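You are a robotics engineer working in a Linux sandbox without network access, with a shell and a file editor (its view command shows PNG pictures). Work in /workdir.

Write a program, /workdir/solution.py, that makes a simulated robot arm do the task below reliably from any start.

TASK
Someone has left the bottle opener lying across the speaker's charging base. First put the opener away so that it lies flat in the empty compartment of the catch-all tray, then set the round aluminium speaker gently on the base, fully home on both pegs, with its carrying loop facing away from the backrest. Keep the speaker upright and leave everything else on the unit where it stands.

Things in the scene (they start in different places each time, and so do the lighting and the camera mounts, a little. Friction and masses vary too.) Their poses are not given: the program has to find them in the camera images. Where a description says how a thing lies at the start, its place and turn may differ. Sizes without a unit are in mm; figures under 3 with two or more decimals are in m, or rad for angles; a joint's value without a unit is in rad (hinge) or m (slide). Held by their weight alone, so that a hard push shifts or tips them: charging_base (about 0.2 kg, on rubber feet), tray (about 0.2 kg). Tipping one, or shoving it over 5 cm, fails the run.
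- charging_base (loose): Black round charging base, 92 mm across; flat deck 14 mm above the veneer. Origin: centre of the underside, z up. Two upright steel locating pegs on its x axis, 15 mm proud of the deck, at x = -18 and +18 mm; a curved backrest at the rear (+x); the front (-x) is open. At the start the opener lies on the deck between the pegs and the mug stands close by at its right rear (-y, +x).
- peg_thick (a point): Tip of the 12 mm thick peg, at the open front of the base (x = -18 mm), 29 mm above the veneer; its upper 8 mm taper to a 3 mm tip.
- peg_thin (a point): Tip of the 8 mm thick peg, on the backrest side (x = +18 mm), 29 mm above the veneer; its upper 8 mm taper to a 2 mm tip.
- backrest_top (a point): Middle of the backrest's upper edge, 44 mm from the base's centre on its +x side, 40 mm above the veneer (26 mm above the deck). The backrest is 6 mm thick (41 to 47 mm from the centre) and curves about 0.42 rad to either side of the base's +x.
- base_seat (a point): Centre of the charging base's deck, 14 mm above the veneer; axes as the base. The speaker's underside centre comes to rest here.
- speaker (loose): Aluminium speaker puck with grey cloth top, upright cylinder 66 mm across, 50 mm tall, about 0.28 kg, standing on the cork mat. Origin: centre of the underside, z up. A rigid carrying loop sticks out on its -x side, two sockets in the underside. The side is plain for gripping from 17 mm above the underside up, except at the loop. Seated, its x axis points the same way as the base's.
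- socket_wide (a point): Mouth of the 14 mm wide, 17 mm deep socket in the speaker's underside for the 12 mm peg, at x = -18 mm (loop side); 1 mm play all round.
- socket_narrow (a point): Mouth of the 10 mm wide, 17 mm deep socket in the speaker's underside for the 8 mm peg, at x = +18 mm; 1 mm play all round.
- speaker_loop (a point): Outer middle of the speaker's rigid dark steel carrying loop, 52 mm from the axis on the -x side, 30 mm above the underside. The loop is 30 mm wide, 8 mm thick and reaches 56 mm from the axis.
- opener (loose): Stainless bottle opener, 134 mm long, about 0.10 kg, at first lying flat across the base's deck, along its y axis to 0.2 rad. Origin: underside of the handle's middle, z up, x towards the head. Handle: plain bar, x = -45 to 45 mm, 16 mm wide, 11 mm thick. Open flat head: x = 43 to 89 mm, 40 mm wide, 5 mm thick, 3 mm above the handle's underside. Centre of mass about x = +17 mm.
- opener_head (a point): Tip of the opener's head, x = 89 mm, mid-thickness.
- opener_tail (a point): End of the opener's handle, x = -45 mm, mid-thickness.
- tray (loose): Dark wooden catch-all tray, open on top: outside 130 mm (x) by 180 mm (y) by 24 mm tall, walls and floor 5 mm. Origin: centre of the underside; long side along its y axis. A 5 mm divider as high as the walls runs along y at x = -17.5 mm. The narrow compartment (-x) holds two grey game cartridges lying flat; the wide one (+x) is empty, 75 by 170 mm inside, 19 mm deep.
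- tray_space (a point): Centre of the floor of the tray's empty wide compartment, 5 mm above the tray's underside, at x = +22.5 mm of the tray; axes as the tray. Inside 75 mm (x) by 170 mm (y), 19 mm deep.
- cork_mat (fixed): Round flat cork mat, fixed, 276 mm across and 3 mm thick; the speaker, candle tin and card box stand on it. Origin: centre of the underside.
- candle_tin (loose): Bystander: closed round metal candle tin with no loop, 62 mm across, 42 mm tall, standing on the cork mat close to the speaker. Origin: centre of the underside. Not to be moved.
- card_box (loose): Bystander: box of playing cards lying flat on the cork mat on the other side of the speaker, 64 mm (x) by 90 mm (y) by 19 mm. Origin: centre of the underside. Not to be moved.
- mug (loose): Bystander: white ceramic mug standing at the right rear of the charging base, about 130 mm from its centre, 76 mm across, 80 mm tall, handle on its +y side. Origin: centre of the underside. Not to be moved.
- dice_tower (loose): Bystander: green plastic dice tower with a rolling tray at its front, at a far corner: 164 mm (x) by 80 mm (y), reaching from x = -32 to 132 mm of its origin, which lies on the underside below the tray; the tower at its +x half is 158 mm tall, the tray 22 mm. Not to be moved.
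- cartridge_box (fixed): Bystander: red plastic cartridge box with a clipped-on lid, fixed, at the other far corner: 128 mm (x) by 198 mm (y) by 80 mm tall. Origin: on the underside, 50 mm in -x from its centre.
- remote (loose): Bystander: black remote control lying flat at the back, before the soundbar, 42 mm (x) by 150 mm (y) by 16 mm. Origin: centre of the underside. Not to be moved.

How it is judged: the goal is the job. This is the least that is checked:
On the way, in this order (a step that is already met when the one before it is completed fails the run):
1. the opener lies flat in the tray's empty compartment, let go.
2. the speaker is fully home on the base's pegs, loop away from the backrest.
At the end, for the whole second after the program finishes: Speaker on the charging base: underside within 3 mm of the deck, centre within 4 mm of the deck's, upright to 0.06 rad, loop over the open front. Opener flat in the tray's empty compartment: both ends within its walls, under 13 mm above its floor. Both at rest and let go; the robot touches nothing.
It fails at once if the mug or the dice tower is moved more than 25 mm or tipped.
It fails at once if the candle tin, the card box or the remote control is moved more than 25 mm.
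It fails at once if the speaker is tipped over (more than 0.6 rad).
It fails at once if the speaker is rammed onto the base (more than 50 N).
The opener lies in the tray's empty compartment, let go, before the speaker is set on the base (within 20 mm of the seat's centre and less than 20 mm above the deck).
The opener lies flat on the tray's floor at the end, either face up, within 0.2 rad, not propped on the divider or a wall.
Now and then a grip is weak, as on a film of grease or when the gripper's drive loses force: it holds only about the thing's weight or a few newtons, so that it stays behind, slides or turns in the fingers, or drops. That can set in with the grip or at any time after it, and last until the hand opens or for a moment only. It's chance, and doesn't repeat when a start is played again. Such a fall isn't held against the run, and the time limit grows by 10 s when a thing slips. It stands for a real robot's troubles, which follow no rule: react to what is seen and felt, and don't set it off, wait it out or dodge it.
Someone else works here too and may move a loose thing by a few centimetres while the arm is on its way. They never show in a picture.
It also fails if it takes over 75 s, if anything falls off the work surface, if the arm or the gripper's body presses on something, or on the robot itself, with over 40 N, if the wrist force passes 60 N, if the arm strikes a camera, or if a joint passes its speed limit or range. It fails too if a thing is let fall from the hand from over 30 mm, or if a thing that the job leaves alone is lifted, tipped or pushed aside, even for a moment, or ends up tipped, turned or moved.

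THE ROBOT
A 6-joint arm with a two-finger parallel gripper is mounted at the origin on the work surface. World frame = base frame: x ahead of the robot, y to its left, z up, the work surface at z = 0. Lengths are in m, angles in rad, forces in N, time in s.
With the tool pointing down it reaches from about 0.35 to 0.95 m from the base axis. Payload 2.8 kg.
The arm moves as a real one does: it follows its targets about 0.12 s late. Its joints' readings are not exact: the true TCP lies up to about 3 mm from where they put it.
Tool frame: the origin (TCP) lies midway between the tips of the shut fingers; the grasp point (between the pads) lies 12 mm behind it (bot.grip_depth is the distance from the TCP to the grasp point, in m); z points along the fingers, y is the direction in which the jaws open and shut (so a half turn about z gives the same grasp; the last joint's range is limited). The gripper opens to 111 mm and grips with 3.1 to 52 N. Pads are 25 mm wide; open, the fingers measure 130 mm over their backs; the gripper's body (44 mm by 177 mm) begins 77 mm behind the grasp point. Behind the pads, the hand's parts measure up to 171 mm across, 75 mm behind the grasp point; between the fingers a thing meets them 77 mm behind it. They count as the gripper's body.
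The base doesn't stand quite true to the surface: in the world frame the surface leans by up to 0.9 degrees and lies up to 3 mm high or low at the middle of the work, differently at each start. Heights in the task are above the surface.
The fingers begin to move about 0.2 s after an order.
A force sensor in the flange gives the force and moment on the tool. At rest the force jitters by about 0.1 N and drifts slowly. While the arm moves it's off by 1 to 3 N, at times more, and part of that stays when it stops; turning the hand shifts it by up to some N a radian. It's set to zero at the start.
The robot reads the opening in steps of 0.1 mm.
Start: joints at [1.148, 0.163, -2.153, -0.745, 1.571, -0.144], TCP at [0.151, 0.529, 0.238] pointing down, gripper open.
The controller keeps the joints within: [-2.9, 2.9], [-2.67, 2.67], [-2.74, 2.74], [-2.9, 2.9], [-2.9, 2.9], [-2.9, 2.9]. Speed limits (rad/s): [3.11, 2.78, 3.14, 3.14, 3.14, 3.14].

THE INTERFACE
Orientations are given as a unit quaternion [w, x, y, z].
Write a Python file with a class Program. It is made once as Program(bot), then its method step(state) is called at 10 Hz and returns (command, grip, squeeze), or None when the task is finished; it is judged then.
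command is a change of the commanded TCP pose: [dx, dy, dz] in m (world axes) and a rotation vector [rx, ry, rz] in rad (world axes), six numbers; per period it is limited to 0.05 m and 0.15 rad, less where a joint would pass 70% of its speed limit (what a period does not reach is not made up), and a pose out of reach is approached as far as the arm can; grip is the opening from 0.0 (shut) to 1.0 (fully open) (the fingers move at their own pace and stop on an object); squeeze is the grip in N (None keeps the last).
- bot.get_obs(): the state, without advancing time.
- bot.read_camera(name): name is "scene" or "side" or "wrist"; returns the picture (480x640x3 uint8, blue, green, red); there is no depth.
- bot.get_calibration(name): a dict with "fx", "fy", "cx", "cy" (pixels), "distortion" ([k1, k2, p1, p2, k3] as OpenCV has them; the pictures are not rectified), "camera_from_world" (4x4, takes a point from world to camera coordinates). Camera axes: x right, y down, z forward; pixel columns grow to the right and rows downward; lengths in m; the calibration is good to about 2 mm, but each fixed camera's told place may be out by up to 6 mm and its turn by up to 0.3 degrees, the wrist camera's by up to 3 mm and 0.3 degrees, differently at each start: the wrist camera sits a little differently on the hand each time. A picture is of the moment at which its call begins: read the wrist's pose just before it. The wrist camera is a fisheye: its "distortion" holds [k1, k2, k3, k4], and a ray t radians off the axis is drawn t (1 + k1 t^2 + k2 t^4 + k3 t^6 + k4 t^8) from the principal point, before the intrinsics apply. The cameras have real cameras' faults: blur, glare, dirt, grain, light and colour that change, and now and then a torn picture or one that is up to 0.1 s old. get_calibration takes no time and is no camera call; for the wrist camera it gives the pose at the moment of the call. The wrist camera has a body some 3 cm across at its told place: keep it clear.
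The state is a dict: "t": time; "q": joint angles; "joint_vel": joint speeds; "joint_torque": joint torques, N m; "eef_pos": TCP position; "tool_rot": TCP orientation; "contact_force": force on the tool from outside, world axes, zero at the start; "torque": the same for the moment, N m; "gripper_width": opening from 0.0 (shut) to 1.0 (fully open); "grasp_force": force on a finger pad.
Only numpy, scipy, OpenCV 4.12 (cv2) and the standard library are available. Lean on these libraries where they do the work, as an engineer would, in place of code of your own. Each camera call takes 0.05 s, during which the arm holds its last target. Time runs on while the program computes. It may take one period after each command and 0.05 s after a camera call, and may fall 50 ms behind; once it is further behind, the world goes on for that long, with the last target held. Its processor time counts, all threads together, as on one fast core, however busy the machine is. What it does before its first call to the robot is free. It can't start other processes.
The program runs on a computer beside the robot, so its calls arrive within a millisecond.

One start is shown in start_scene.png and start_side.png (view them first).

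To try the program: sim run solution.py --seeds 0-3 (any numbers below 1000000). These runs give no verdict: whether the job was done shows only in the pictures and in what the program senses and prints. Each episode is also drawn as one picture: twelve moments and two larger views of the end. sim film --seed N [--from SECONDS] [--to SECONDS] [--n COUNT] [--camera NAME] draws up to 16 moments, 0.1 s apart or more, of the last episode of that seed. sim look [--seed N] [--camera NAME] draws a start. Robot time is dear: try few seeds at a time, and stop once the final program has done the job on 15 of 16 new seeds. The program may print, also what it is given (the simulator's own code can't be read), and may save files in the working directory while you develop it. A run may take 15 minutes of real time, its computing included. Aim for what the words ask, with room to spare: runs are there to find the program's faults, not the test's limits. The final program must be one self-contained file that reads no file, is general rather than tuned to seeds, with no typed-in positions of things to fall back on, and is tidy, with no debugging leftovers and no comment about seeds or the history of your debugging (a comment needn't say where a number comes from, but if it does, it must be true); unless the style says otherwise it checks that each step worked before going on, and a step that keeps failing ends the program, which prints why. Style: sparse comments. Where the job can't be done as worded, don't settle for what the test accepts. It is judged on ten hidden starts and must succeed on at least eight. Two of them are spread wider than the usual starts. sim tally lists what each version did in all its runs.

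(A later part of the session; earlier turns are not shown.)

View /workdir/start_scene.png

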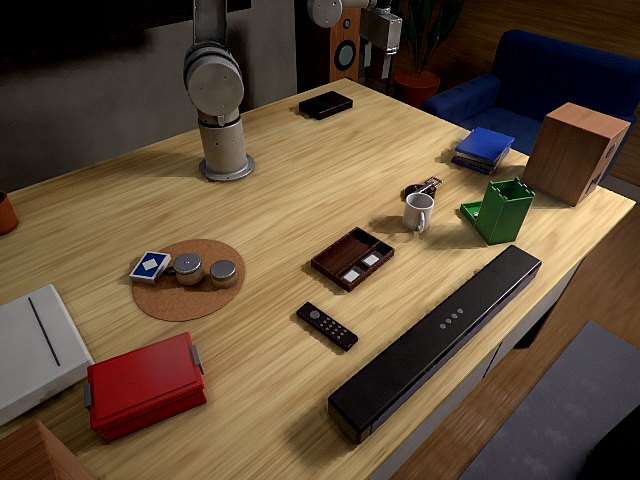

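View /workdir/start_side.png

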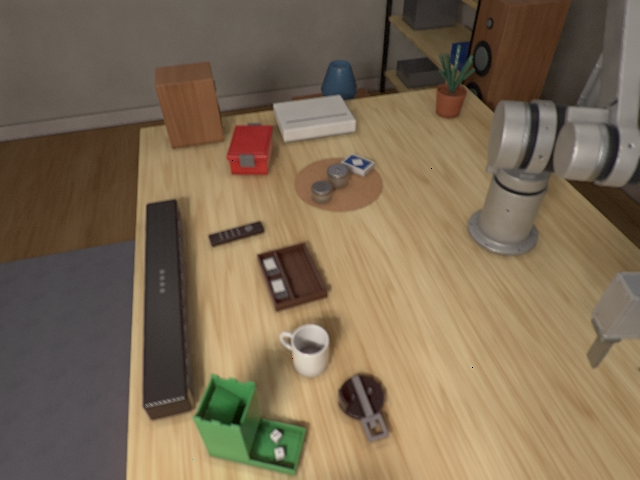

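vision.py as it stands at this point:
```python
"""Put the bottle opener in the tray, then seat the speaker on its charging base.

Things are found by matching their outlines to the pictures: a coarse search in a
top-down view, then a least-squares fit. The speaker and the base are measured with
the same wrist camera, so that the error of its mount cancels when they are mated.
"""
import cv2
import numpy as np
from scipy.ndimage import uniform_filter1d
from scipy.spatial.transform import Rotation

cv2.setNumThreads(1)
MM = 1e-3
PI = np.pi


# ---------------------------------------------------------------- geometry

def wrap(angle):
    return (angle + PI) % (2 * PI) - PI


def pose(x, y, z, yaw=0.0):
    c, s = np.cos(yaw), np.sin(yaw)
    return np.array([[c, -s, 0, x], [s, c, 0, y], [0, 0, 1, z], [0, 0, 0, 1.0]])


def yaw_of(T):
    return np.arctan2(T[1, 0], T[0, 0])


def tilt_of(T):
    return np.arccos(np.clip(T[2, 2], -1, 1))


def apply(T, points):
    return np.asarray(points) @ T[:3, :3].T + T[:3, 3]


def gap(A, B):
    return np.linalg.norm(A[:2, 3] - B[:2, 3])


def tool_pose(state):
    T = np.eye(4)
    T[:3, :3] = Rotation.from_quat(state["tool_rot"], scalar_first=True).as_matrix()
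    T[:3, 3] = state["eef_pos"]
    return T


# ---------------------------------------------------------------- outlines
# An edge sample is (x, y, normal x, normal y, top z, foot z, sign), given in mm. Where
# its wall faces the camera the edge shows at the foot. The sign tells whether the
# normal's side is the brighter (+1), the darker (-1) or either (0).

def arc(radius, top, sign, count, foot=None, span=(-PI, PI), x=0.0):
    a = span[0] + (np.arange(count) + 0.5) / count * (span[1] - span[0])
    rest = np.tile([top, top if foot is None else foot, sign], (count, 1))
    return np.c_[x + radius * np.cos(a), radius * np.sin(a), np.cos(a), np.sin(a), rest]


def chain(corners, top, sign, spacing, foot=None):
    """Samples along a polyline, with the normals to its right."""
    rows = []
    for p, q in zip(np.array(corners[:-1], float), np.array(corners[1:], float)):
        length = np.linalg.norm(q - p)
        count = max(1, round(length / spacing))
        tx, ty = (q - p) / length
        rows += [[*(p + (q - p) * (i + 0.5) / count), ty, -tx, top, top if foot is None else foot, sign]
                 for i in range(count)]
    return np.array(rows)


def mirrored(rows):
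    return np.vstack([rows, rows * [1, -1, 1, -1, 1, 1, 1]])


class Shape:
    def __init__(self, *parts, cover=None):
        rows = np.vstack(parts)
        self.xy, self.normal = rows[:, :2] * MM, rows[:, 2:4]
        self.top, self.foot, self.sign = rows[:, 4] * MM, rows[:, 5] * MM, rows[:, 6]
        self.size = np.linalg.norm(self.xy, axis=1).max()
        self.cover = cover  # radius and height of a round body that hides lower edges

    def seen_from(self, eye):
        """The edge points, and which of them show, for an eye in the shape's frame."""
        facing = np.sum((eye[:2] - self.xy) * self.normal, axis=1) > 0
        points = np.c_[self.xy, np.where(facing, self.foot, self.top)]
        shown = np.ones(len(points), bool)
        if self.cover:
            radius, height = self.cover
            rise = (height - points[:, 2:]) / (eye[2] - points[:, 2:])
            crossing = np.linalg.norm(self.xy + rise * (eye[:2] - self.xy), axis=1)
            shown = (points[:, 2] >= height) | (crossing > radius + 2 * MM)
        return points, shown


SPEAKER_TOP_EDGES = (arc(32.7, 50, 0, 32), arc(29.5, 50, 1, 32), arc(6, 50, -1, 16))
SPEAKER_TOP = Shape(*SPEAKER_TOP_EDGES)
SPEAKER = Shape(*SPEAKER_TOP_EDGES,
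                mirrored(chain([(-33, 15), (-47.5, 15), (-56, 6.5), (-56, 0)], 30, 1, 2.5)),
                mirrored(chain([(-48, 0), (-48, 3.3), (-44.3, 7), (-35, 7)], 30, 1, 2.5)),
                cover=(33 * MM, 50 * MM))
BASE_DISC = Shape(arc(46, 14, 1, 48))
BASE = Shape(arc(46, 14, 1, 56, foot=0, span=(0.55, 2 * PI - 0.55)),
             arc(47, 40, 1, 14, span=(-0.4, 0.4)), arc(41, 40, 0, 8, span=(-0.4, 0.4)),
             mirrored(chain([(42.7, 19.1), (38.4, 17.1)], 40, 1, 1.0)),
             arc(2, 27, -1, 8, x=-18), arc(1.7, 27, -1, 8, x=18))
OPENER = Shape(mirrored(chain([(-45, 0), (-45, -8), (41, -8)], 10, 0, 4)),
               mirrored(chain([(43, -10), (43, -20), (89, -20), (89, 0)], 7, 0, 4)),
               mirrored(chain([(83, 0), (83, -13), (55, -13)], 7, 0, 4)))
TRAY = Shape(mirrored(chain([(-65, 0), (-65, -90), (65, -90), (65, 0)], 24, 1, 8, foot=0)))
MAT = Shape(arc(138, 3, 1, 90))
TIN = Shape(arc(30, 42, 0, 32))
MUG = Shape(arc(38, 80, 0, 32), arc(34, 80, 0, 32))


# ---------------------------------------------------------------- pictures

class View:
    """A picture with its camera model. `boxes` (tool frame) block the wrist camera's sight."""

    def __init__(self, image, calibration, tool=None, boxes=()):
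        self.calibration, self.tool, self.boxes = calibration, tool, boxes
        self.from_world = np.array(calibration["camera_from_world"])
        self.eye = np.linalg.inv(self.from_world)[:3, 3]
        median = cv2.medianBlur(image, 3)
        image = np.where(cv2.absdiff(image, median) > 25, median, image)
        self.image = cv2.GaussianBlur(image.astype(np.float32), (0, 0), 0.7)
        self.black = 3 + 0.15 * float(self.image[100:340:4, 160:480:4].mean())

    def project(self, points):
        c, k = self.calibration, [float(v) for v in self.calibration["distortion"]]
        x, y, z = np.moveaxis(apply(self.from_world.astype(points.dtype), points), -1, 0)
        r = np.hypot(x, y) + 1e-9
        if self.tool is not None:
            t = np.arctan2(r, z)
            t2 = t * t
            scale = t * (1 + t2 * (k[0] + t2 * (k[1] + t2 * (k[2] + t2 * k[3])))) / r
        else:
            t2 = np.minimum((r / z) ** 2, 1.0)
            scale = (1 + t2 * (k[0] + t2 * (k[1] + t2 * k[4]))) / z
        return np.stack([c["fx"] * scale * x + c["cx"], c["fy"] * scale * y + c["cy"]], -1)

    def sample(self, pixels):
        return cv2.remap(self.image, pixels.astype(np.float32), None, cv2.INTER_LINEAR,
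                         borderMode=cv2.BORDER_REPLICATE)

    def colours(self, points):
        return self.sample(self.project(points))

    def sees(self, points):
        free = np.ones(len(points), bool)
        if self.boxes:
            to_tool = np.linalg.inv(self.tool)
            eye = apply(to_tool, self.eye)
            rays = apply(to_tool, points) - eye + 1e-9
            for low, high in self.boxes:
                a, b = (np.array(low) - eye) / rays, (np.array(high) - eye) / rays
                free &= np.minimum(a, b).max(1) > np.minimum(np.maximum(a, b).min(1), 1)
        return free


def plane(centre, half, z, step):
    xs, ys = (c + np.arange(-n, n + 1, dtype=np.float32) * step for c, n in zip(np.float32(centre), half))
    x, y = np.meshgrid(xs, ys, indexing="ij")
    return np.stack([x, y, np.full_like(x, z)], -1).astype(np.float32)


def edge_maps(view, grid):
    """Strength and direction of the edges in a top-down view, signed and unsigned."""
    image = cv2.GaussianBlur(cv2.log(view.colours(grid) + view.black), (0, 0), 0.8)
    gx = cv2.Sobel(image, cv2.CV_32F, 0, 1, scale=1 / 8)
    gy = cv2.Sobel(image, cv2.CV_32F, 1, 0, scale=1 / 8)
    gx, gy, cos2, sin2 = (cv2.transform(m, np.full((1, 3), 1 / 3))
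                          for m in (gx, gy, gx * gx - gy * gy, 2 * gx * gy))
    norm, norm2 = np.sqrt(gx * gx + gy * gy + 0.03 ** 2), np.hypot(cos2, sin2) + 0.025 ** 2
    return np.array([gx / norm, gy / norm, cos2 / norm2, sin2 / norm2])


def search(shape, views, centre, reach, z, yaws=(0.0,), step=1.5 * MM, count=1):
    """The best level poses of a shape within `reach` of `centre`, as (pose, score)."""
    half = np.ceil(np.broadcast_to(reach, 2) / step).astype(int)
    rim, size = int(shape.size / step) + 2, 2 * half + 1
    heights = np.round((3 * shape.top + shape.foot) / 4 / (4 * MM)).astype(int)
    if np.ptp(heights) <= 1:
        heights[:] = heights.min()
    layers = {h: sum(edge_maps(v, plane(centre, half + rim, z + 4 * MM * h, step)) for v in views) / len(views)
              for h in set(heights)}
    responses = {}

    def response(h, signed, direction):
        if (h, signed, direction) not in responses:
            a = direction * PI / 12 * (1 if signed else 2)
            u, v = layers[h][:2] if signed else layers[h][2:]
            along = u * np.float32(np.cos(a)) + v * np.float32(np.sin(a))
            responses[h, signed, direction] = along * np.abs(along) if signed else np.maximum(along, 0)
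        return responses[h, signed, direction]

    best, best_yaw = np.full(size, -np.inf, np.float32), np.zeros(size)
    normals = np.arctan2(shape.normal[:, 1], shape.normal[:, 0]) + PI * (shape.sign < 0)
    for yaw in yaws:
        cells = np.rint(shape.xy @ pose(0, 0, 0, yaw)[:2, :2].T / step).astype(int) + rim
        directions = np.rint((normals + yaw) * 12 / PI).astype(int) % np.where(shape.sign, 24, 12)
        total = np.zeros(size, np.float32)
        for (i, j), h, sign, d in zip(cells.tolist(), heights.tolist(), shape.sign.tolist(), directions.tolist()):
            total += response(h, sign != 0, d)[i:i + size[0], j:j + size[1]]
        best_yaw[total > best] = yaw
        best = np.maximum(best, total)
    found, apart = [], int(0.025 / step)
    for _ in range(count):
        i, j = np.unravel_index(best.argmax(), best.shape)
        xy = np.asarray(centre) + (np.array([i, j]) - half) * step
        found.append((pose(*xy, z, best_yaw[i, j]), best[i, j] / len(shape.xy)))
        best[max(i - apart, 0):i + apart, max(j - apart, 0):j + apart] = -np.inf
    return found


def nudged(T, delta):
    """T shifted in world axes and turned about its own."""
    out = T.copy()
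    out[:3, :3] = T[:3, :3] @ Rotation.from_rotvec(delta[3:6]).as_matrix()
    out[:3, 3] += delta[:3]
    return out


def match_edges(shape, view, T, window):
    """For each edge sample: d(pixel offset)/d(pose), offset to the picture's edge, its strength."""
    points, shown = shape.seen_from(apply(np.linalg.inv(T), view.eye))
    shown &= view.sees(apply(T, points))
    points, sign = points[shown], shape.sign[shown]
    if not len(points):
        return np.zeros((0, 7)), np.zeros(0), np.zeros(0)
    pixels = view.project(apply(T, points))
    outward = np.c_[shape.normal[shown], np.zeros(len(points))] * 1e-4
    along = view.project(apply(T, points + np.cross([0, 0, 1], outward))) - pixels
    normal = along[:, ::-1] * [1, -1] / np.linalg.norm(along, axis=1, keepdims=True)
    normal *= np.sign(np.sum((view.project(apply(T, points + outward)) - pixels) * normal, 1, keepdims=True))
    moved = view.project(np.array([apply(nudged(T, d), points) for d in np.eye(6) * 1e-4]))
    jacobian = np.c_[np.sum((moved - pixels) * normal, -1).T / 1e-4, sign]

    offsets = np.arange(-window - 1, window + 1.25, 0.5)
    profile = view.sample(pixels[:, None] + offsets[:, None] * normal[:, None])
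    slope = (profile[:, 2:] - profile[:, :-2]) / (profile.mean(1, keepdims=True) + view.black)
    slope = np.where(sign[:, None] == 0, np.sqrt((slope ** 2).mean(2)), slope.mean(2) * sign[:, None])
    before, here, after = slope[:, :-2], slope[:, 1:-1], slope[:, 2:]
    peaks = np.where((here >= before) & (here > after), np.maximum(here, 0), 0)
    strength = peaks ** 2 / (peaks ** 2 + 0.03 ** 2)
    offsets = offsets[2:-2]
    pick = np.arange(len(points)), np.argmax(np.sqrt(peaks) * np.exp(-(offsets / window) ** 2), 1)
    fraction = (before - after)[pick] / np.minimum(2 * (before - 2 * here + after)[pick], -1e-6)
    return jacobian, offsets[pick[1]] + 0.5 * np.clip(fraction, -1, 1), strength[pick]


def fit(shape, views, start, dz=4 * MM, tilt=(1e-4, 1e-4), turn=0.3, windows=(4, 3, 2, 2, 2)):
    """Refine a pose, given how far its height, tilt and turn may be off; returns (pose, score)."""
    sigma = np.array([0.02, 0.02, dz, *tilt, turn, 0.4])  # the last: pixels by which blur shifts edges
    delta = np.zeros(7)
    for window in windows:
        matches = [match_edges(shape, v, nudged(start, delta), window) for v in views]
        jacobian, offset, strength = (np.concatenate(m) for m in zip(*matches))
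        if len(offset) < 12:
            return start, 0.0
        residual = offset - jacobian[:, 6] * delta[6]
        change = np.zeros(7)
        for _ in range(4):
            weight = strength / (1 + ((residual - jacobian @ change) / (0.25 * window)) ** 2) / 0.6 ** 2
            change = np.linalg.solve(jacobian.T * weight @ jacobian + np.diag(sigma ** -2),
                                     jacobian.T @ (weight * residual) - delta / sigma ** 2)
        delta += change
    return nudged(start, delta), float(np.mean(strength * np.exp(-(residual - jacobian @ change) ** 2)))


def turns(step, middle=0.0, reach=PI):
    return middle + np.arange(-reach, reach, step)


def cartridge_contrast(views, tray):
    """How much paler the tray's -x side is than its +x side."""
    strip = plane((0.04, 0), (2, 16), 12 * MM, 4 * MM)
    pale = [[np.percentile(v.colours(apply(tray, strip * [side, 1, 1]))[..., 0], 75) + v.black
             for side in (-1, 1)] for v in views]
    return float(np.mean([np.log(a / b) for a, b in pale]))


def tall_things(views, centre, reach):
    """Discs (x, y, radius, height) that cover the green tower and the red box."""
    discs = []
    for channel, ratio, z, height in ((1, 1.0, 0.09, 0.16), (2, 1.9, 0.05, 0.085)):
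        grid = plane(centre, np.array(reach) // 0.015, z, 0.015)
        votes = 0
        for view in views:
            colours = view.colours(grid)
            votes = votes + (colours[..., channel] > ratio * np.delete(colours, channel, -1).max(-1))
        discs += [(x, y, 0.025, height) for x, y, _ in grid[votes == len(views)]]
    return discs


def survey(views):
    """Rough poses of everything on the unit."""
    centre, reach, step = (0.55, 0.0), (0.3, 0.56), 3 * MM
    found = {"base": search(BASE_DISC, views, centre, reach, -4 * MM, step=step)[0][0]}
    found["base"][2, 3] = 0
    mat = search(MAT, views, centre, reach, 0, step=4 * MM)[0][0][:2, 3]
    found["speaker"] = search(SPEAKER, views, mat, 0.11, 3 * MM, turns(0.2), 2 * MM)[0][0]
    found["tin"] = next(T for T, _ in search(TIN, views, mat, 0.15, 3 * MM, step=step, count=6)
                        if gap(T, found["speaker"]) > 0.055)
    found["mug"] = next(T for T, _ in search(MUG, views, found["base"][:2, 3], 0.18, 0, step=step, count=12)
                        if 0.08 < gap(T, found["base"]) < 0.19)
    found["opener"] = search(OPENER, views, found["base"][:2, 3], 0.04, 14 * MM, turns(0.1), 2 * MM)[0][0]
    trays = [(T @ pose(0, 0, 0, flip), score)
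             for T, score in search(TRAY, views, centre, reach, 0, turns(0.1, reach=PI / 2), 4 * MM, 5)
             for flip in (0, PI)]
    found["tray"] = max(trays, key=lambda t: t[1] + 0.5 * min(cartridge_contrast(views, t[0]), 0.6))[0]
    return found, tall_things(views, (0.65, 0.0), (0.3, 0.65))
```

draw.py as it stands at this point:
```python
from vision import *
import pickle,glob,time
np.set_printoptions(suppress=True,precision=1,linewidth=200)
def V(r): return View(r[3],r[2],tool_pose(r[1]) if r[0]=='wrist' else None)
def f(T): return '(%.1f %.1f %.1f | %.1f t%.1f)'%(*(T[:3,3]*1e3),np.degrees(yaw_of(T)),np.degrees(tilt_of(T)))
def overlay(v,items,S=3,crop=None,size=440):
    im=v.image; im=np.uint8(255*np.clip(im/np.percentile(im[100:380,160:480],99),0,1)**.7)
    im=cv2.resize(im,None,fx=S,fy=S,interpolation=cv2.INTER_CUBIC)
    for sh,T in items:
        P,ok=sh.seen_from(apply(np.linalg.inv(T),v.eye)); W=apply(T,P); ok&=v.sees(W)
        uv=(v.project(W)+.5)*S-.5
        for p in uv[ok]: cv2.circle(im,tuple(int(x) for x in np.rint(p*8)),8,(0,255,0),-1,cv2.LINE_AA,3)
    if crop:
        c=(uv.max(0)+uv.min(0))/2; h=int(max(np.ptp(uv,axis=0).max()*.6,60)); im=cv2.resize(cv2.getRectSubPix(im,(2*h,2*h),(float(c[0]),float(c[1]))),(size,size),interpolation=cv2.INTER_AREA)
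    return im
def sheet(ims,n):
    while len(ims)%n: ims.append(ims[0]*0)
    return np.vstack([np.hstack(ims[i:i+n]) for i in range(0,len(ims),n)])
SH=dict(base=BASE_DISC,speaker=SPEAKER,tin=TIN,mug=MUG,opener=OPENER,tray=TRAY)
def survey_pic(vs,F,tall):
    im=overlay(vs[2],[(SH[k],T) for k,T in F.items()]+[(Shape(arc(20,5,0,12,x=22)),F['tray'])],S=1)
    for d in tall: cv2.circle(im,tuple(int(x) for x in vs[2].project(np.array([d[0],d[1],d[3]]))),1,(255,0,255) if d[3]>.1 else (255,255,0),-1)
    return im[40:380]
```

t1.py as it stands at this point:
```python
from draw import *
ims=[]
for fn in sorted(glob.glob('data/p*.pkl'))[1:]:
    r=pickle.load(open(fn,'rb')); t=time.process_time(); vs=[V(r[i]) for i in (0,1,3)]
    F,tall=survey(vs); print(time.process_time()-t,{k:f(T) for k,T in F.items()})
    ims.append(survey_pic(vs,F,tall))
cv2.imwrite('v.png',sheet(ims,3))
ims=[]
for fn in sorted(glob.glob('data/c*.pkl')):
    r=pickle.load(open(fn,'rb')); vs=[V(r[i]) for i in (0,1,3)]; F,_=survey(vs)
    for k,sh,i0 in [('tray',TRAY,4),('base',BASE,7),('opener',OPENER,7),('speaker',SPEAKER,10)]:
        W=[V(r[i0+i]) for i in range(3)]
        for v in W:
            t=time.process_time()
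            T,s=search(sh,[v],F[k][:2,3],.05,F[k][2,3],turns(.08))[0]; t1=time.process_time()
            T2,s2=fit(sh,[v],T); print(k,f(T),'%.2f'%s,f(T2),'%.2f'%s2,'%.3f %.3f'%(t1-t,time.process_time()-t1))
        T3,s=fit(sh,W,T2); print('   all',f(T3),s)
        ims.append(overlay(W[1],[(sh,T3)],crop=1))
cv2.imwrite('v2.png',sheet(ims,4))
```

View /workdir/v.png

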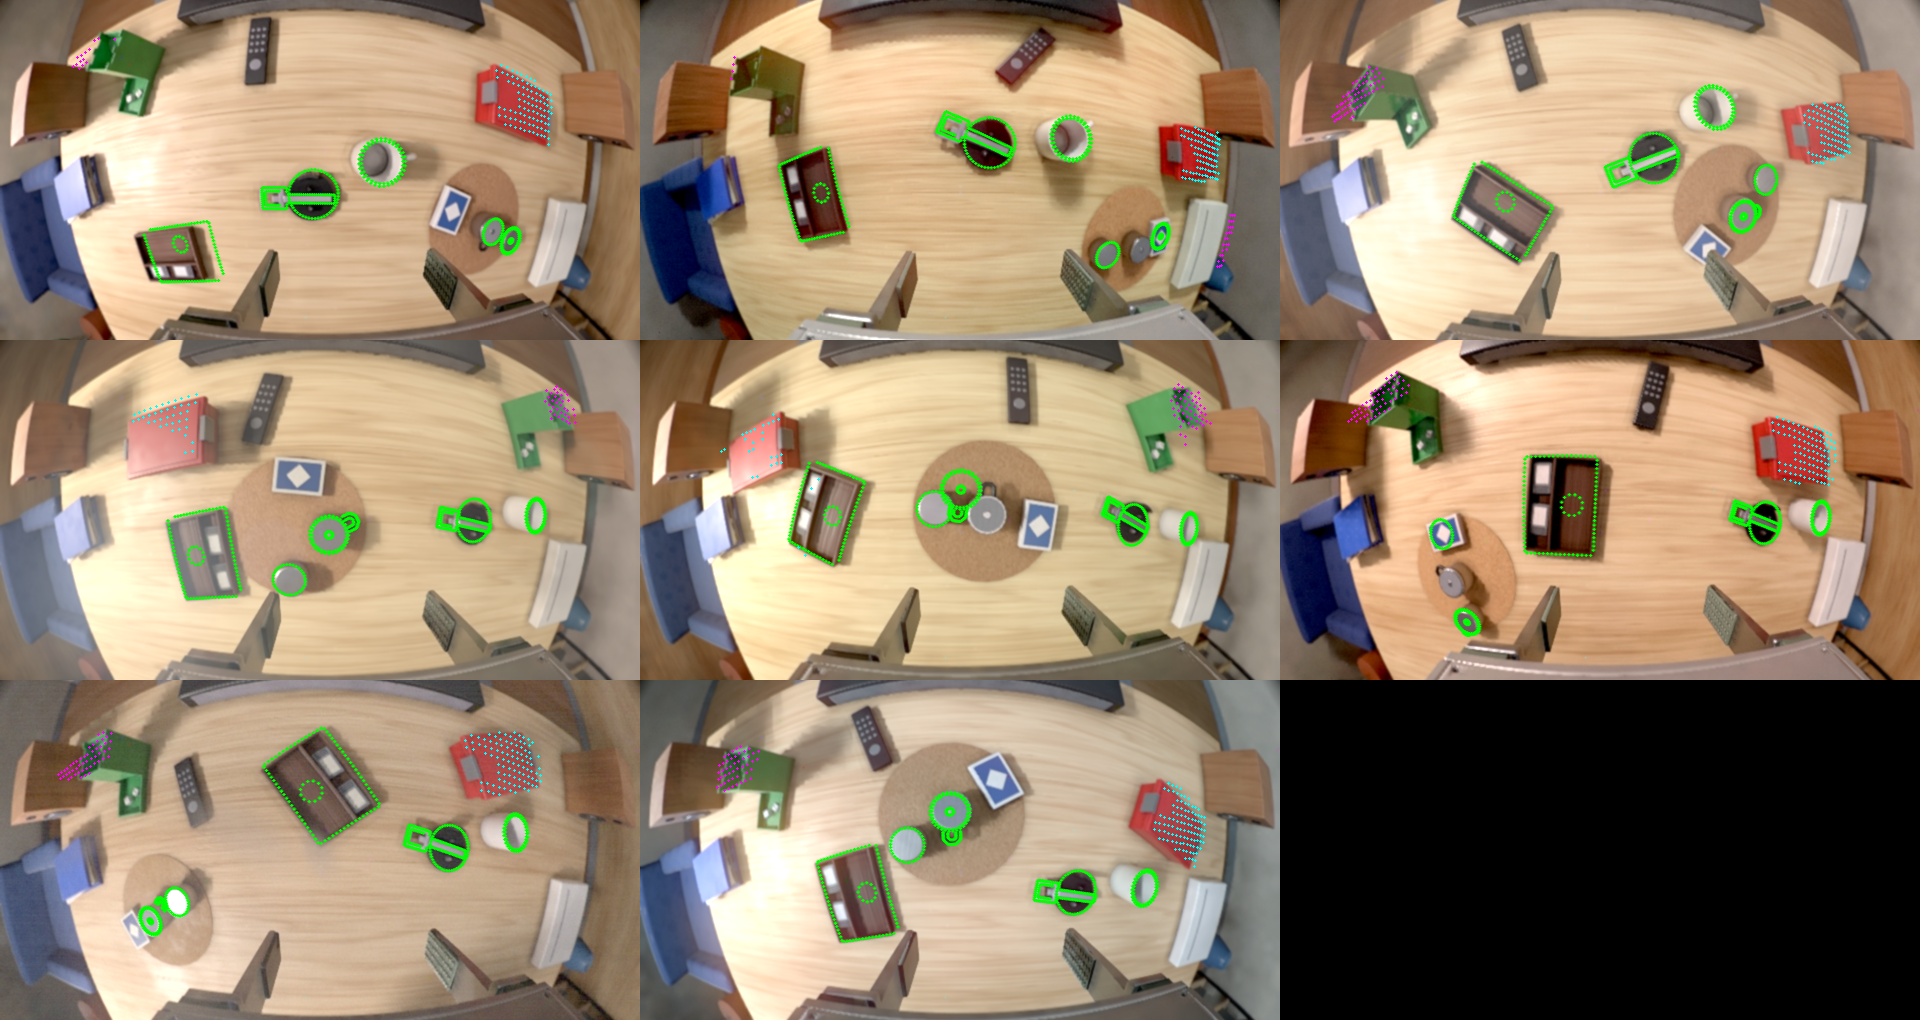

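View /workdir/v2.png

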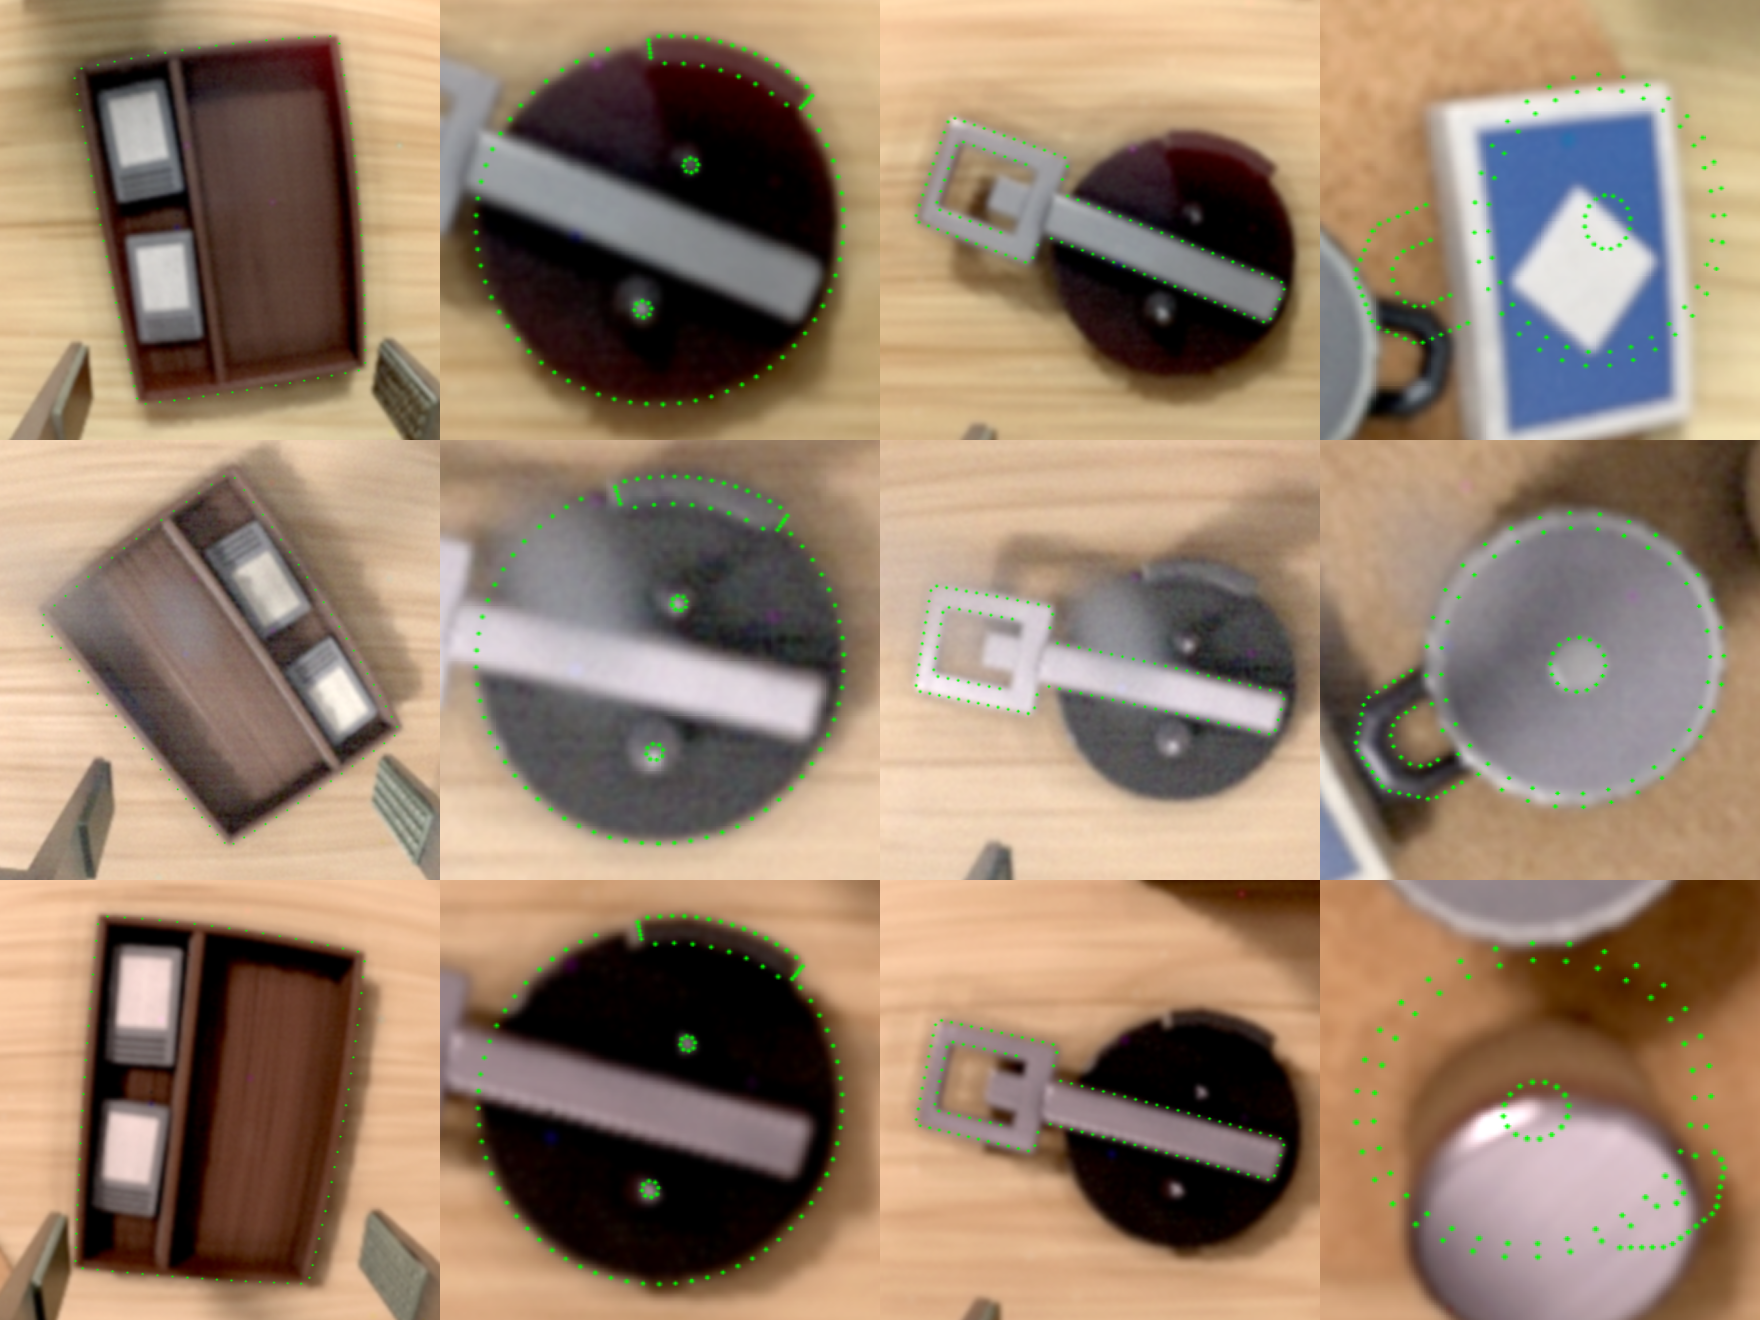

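```bash
cd /workdir; python3 - <<'E'
s=open('vision.py').read()
s=s.replace('''def tool_pose(state):
    T = np.eye(4)
    T[:3, :3] = Rotation.from_quat(state["tool_rot"], scalar_first=True).as_matrix()
''','''def hand_pose(state):
    """The tool frame turned over: z up the fingers, x towards the wrist camera."""
    T = np.eye(4)
    T[:3, :3] = Rotation.from_quat(state["tool_rot"], scalar_first=True).as_matrix() * [1, -1, -1]
''')
s=s.replace("`boxes` (tool frame)","`boxes` (hand frame)").replace("tool=None","hand=None").replace("self.tool, self.boxes = calibration, tool,","self.hand, self.boxes = calibration, hand,").replace("self.tool","self.hand").replace("to_tool","to_hand")
a=s.index("SPEAKER_TOP_EDGES ="); b=s.index("BASE_DISC =")
s=s[:a]+'''TOP_EDGES = arc(32.7, 50, 0, 32), arc(29.5, 50, 1, 32), arc(6, 50, -1, 16)
LOOP_EDGES = (mirrored(chain([(-33, 15), (-47.5, 15), (-56, 6.5), (-56, 0)], 30, 1, 2.5)),
              mirrored(chain([(-48, 0), (-48, 3.3), (-44.3, 7), (-35, 7)], 30, 1, 2.5)))
SPEAKER_TOP = Shape(*TOP_EDGES)
LOOP = Shape(*LOOP_EDGES, cover=(33 * MM, 50 * MM))
SPEAKER = Shape(*TOP_EDGES, *LOOP_EDGES, cover=LOOP.cover)
'''+s[b:]
s=s.replace("(-45, -8), (41, -8)","(-45, -7.7), (41, -7.7)")
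s=s.replace("MAT = Shape","REMOTE = Shape(mirrored(chain([(-21, 0), (-21, -75), (21, -75), (21, 0)], 16, 1, 8, foot=0)))\nMAT = Shape")
s=s.replace("turn, 0.4])","turn, 0.5])")
a=s.index("def tall_things")
s=s[:a]+'''def tall_things(views):
    """Discs (x, y, radius, height) over the green tower and the red box."""
    def tints(view, z):
        grid = plane((0.68, 0), (18, 42), z, 0.015)
        colours = np.log(view.colours(grid) + 0.3 * view.black)
        return grid, np.moveaxis(colours - np.median(colours, axis=(0, 1)), -1, 0)

    discs = []
    for z, height, test in ((0.09, 0.16, lambda b, g, r: (g - r > 0.15) & (g - b > -0.15)),
                            (0.05, 0.08, lambda b, g, r: r - g > 0.3)):
        grids, colours = zip(*(tints(v, z) for v in views))
        hull = np.all([test(*c) for c in colours], axis=0)
        discs += [(x, y, 0.025, height) for x, y, _ in grids[0][hull]]
    return discs


def survey(views):
    """Rough poses of the things on the unit."""
    middle, reach, step = (0.55, 0.0), (0.3, 0.56), 3 * MM
    half_turn = turns(0.1, reach=PI / 2)
    base = search(BASE_DISC, views, middle, reach, -4 * MM, step=step)[0][0] @ pose(0, 0, 4 * MM)
    mat = search(MAT, views, middle, reach, 0, step=4 * MM)[0][0]
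    cans = [T for T, _ in search(TIN, views, mat[:2, 3], 0.14, 7 * MM, step=step, count=6)]
    pair = cans[0], next(T for T in cans if gap(T, cans[0]) > 0.055)
    speaker, tin = (T @ pose(0, 0, -4 * MM) for T in sorted(pair, key=lambda T: gap(T, mat)))
    mug = max(search(MUG, views, base[:2, 3], 0.18, 0, step=step, count=6),
              key=lambda found: found[1] - 4 * abs(gap(found[0], base) - 0.13))[0]
    trays = [(T @ pose(0, 0, 0, flip), score) for T, score in search(TRAY, views, middle, reach, 0, half_turn, 4 * MM, 5)
             for flip in (0, PI)]
    tray = max(trays, key=lambda found: found[1] + 0.5 * min(cartridge_contrast(views, found[0]), 0.6))[0]
    remote = max(search(REMOTE, views, (0.7, 0), (0.12, 0.4), 0, half_turn, 4 * MM, 4),
                 key=lambda found: found[1] - (gap(found[0], tray) < 0.09))[0]
    opener = search(OPENER, views, base[:2, 3], 0.04, 14 * MM, turns(0.1), 2 * MM)[0][0]
    return dict(base=base, mat=mat, speaker=speaker, tin=tin, mug=mug, tray=tray, remote=remote, opener=opener)


def best_fit(shape, view, starts, heights=(-6 * MM, 0, 6 * MM), **freedom):
    """The best of the fits from several starts, each tried at several heights along its sight line."""
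    fits = []
    for T in starts:
        ray = view.eye - apply(T, (0, 0, shape.top.mean()))
        fits += [fit(shape, [view], nudged(T, np.r_[ray / ray[2] * dz, 0, 0, 0]), **freedom) for dz in heights]
    return max(fits, key=lambda f: f[1])


def spot(shape, view, guess, reach, yaws, count=2, step=1.5 * MM, **freedom):
    found = search(shape, [view], guess[:2, 3], reach, guess[2, 3], yaws, step, count)
    return best_fit(shape, view, [T for T, _ in found], **freedom)


def spot_opener(view, guess, reach):
    level, score = spot(OPENER, view, guess, reach, turns(0.07), 3, 2 * MM, dz=8 * MM)
    leaning = [nudged(level, [0, 0, 0, 0, pitch, 0]) for pitch in (-0.2, 0, 0.2)]
    tilted = best_fit(OPENER, view, leaning, (0, 8 * MM, 16 * MM), dz=8 * MM, tilt=(0.2, 0.2))
    return tilted if tilted[1] > score + 0.08 else (level, score)


def spot_speaker(view, guess, reach):
    top, _ = spot(SPEAKER_TOP, view, guess, reach, [0.0], 4, dz=6 * MM, turn=1e-4)
    yaws, scores = turns(0.06), []
    for yaw in yaws:
        _, offset, strength = match_edges(LOOP, view, top @ pose(0, 0, 0, yaw), 2)
        scores.append(np.sum(strength ** 2 * np.exp(-(offset / 1.5) ** 2)))
    return fit(SPEAKER, [view], top @ pose(0, 0, 0, yaws[np.argmax(scores)]), windows=(3, 2, 2, 2))


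def spot_base(view, guess, reach):
    return spot(BASE, view, guess, reach, turns(0.06), dz=6 * MM)


def spot_tray(view, guess, reach):
    return spot(TRAY, view, guess, reach, turns(0.05, yaw_of(guess), 0.8), step=2 * MM, dz=6 * MM)
'''
open('vision.py','w').write(s)
s=open('draw.py').read().replace('tool_pose','hand_pose').replace("tray=TRAY)","tray=TRAY,mat=MAT,remote=REMOTE)")
open('draw.py','w').write(s)
E
cat > t1.py <<'E'
from draw import *
ims=[]
for fn in sorted(glob.glob('data/p*.pkl'))[1:]:
    r=pickle.load(open(fn,'rb')); t=time.process_time(); vs=[V(r[i]) for i in (0,1,3)]
    F=survey(vs);tall=tall_things(vs)
    ims.append(survey_pic(vs,F,tall))
cv2.imwrite('v.png',sheet(ims,3))
for fn in sorted(glob.glob('data/c*.pkl')):
    r=pickle.load(open(fn,'rb')); vs=[V(r[i]) for i in (0,1,3)]; F=survey(vs)
    for k,sh,fun,i0 in [('tray',TRAY,spot_tray,4),('base',BASE,spot_base,7),('opener',OPENER,spot_opener,7),('speaker',SPEAKER,spot_speaker,10)]:
        W=[V(r[i0+i]) for i in range(3)]
        for v in W:
            t=time.process_time()
            T2,s2=fun(v,F[k],.12 if k=='speaker' else .06); print(k,f(T2),'%.2f'%s2,'%.3f'%(time.process_time()-t))
        T3,s=fit(sh,W,T2); print('   all',f(T3),s)
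E
python3 t1.py
```

View /workdir/v.png

```text
tray (480.6 344.5 -12.9 | -80.9 t0.0) 0.83 0.051
tray (480.4 344.5 -9.2 | -81.0 t0.0) 0.84 0.044
tray (474.6 346.5 -3.1 | -81.1 t0.0) 0.78 0.047
   all (474.8 346.6 -3.0 | -81.0 t0.0) 0.6994613473903417
base (568.9 -20.3 -2.5 | -17.0 t0.0) 0.71 0.142
base (569.1 -20.4 -1.9 | -17.3 t0.0) 0.71 0.132
base (568.9 -20.8 -1.9 | -20.3 t0.0) 0.53 0.135
   all (569.0 -20.4 -2.1 | -17.2 t0.0) 0.6691555930775984
opener (571.0 -15.2 8.4 | 68.1 t0.0) 0.82 0.192
opener (571.4 -14.8 10.4 | 68.4 t0.0) 0.78 0.182
opener (571.0 -14.8 11.1 | 68.6 t0.0) 0.78 0.164
   all (571.4 -14.8 11.5 | 68.4 t0.0) 0.7649076453472221
speaker (368.3 -381.6 0.0 | 82.2 t0.0) 0.75 0.196
speaker (367.9 -381.7 0.8 | 82.4 t0.0) 0.71 0.161
speaker (366.9 -381.8 1.0 | 82.9 t0.0) 0.63 0.161
   all (368.6 -381.5 3.0 | 81.7 t0.0) 0.6594080679094997
tray (629.7 33.0 -5.6 | 126.3 t0.0) 0.67 0.054
tray (631.5 30.3 -6.2 | 126.3 t0.0) 0.57 0.061
tray (629.6 31.3 -7.8 | 126.2 t0.0) 0.65 0.066
   all (631.4 30.8 -2.3 | 126.9 t0.0) 0.49253940043245803
base (532.5 -224.9 -5.3 | -8.6 t0.0) 0.60 0.130
base (532.9 -224.9 -2.8 | -8.1 t0.0) 0.52 0.127
base (532.5 -225.1 -2.5 | -9.5 t0.0) 0.58 0.117
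   all (533.2 -224.7 -1.0 | -8.1 t0.0) 0.5286960041622742
opener (535.0 -217.0 12.5 | 77.3 t0.0) 0.79 0.167
opener (535.2 -217.2 14.7 | 77.6 t0.0) 0.69 0.199
opener (534.4 -216.9 14.5 | 77.4 t0.0) 0.73 0.206
   all (535.2 -217.3 15.3 | 77.6 t0.0) 0.704226535412099
speaker (390.2 397.3 4.6 | -57.5 t0.0) 0.64 0.230
speaker (390.2 397.1 6.1 | -57.3 t0.0) 0.64 0.208
speaker (389.6 397.2 6.6 | -56.8 t0.0) 0.60 0.206
   all (390.2 397.4 7.1 | -57.4 t0.0) 0.593338143511448
tray (527.8 99.1 9.7 | -95.5 t0.0) 0.81 0.057
tray (530.3 99.6 -2.1 | -95.4 t0.0) 0.70 0.060
tray (530.1 99.5 -3.2 | -95.3 t0.0) 0.75 0.061
   all (529.8 99.3 -3.8 | -95.4 t0.0) 0.7067440817941724
base (509.2 -326.6 -7.4 | -12.8 t0.0) 0.79 0.128
base (509.1 -326.9 -9.6 | -13.1 t0.0) 0.76 0.131
base (509.1 -326.7 -8.3 | -13.1 t0.0) 0.67 0.124
   all (509.1 -326.8 -8.9 | -13.0 t0.0) 0.7279876259896457
opener (512.2 -316.5 6.2 | 75.1 t0.0) 0.73 0.174
opener (512.2 -316.4 5.2 | 75.8 t0.0) 0.69 0.164
opener (513.3 -317.0 6.8 | 76.0 t9.0) 0.78 0.174
   all (513.5 -317.2 7.0 | 75.8 t9.0) 0.7082928039737604
speaker (385.7 339.3 3.3 | -117.2 t0.0) 0.65 0.188
speaker (384.8 339.5 1.7 | -117.9 t0.0) 0.64 0.185
speaker (384.2 339.7 2.0 | -118.1 t0.0) 0.69 0.175
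   all (385.0 340.0 3.2 | -118.2 t0.0) 0.6375495413574812
```

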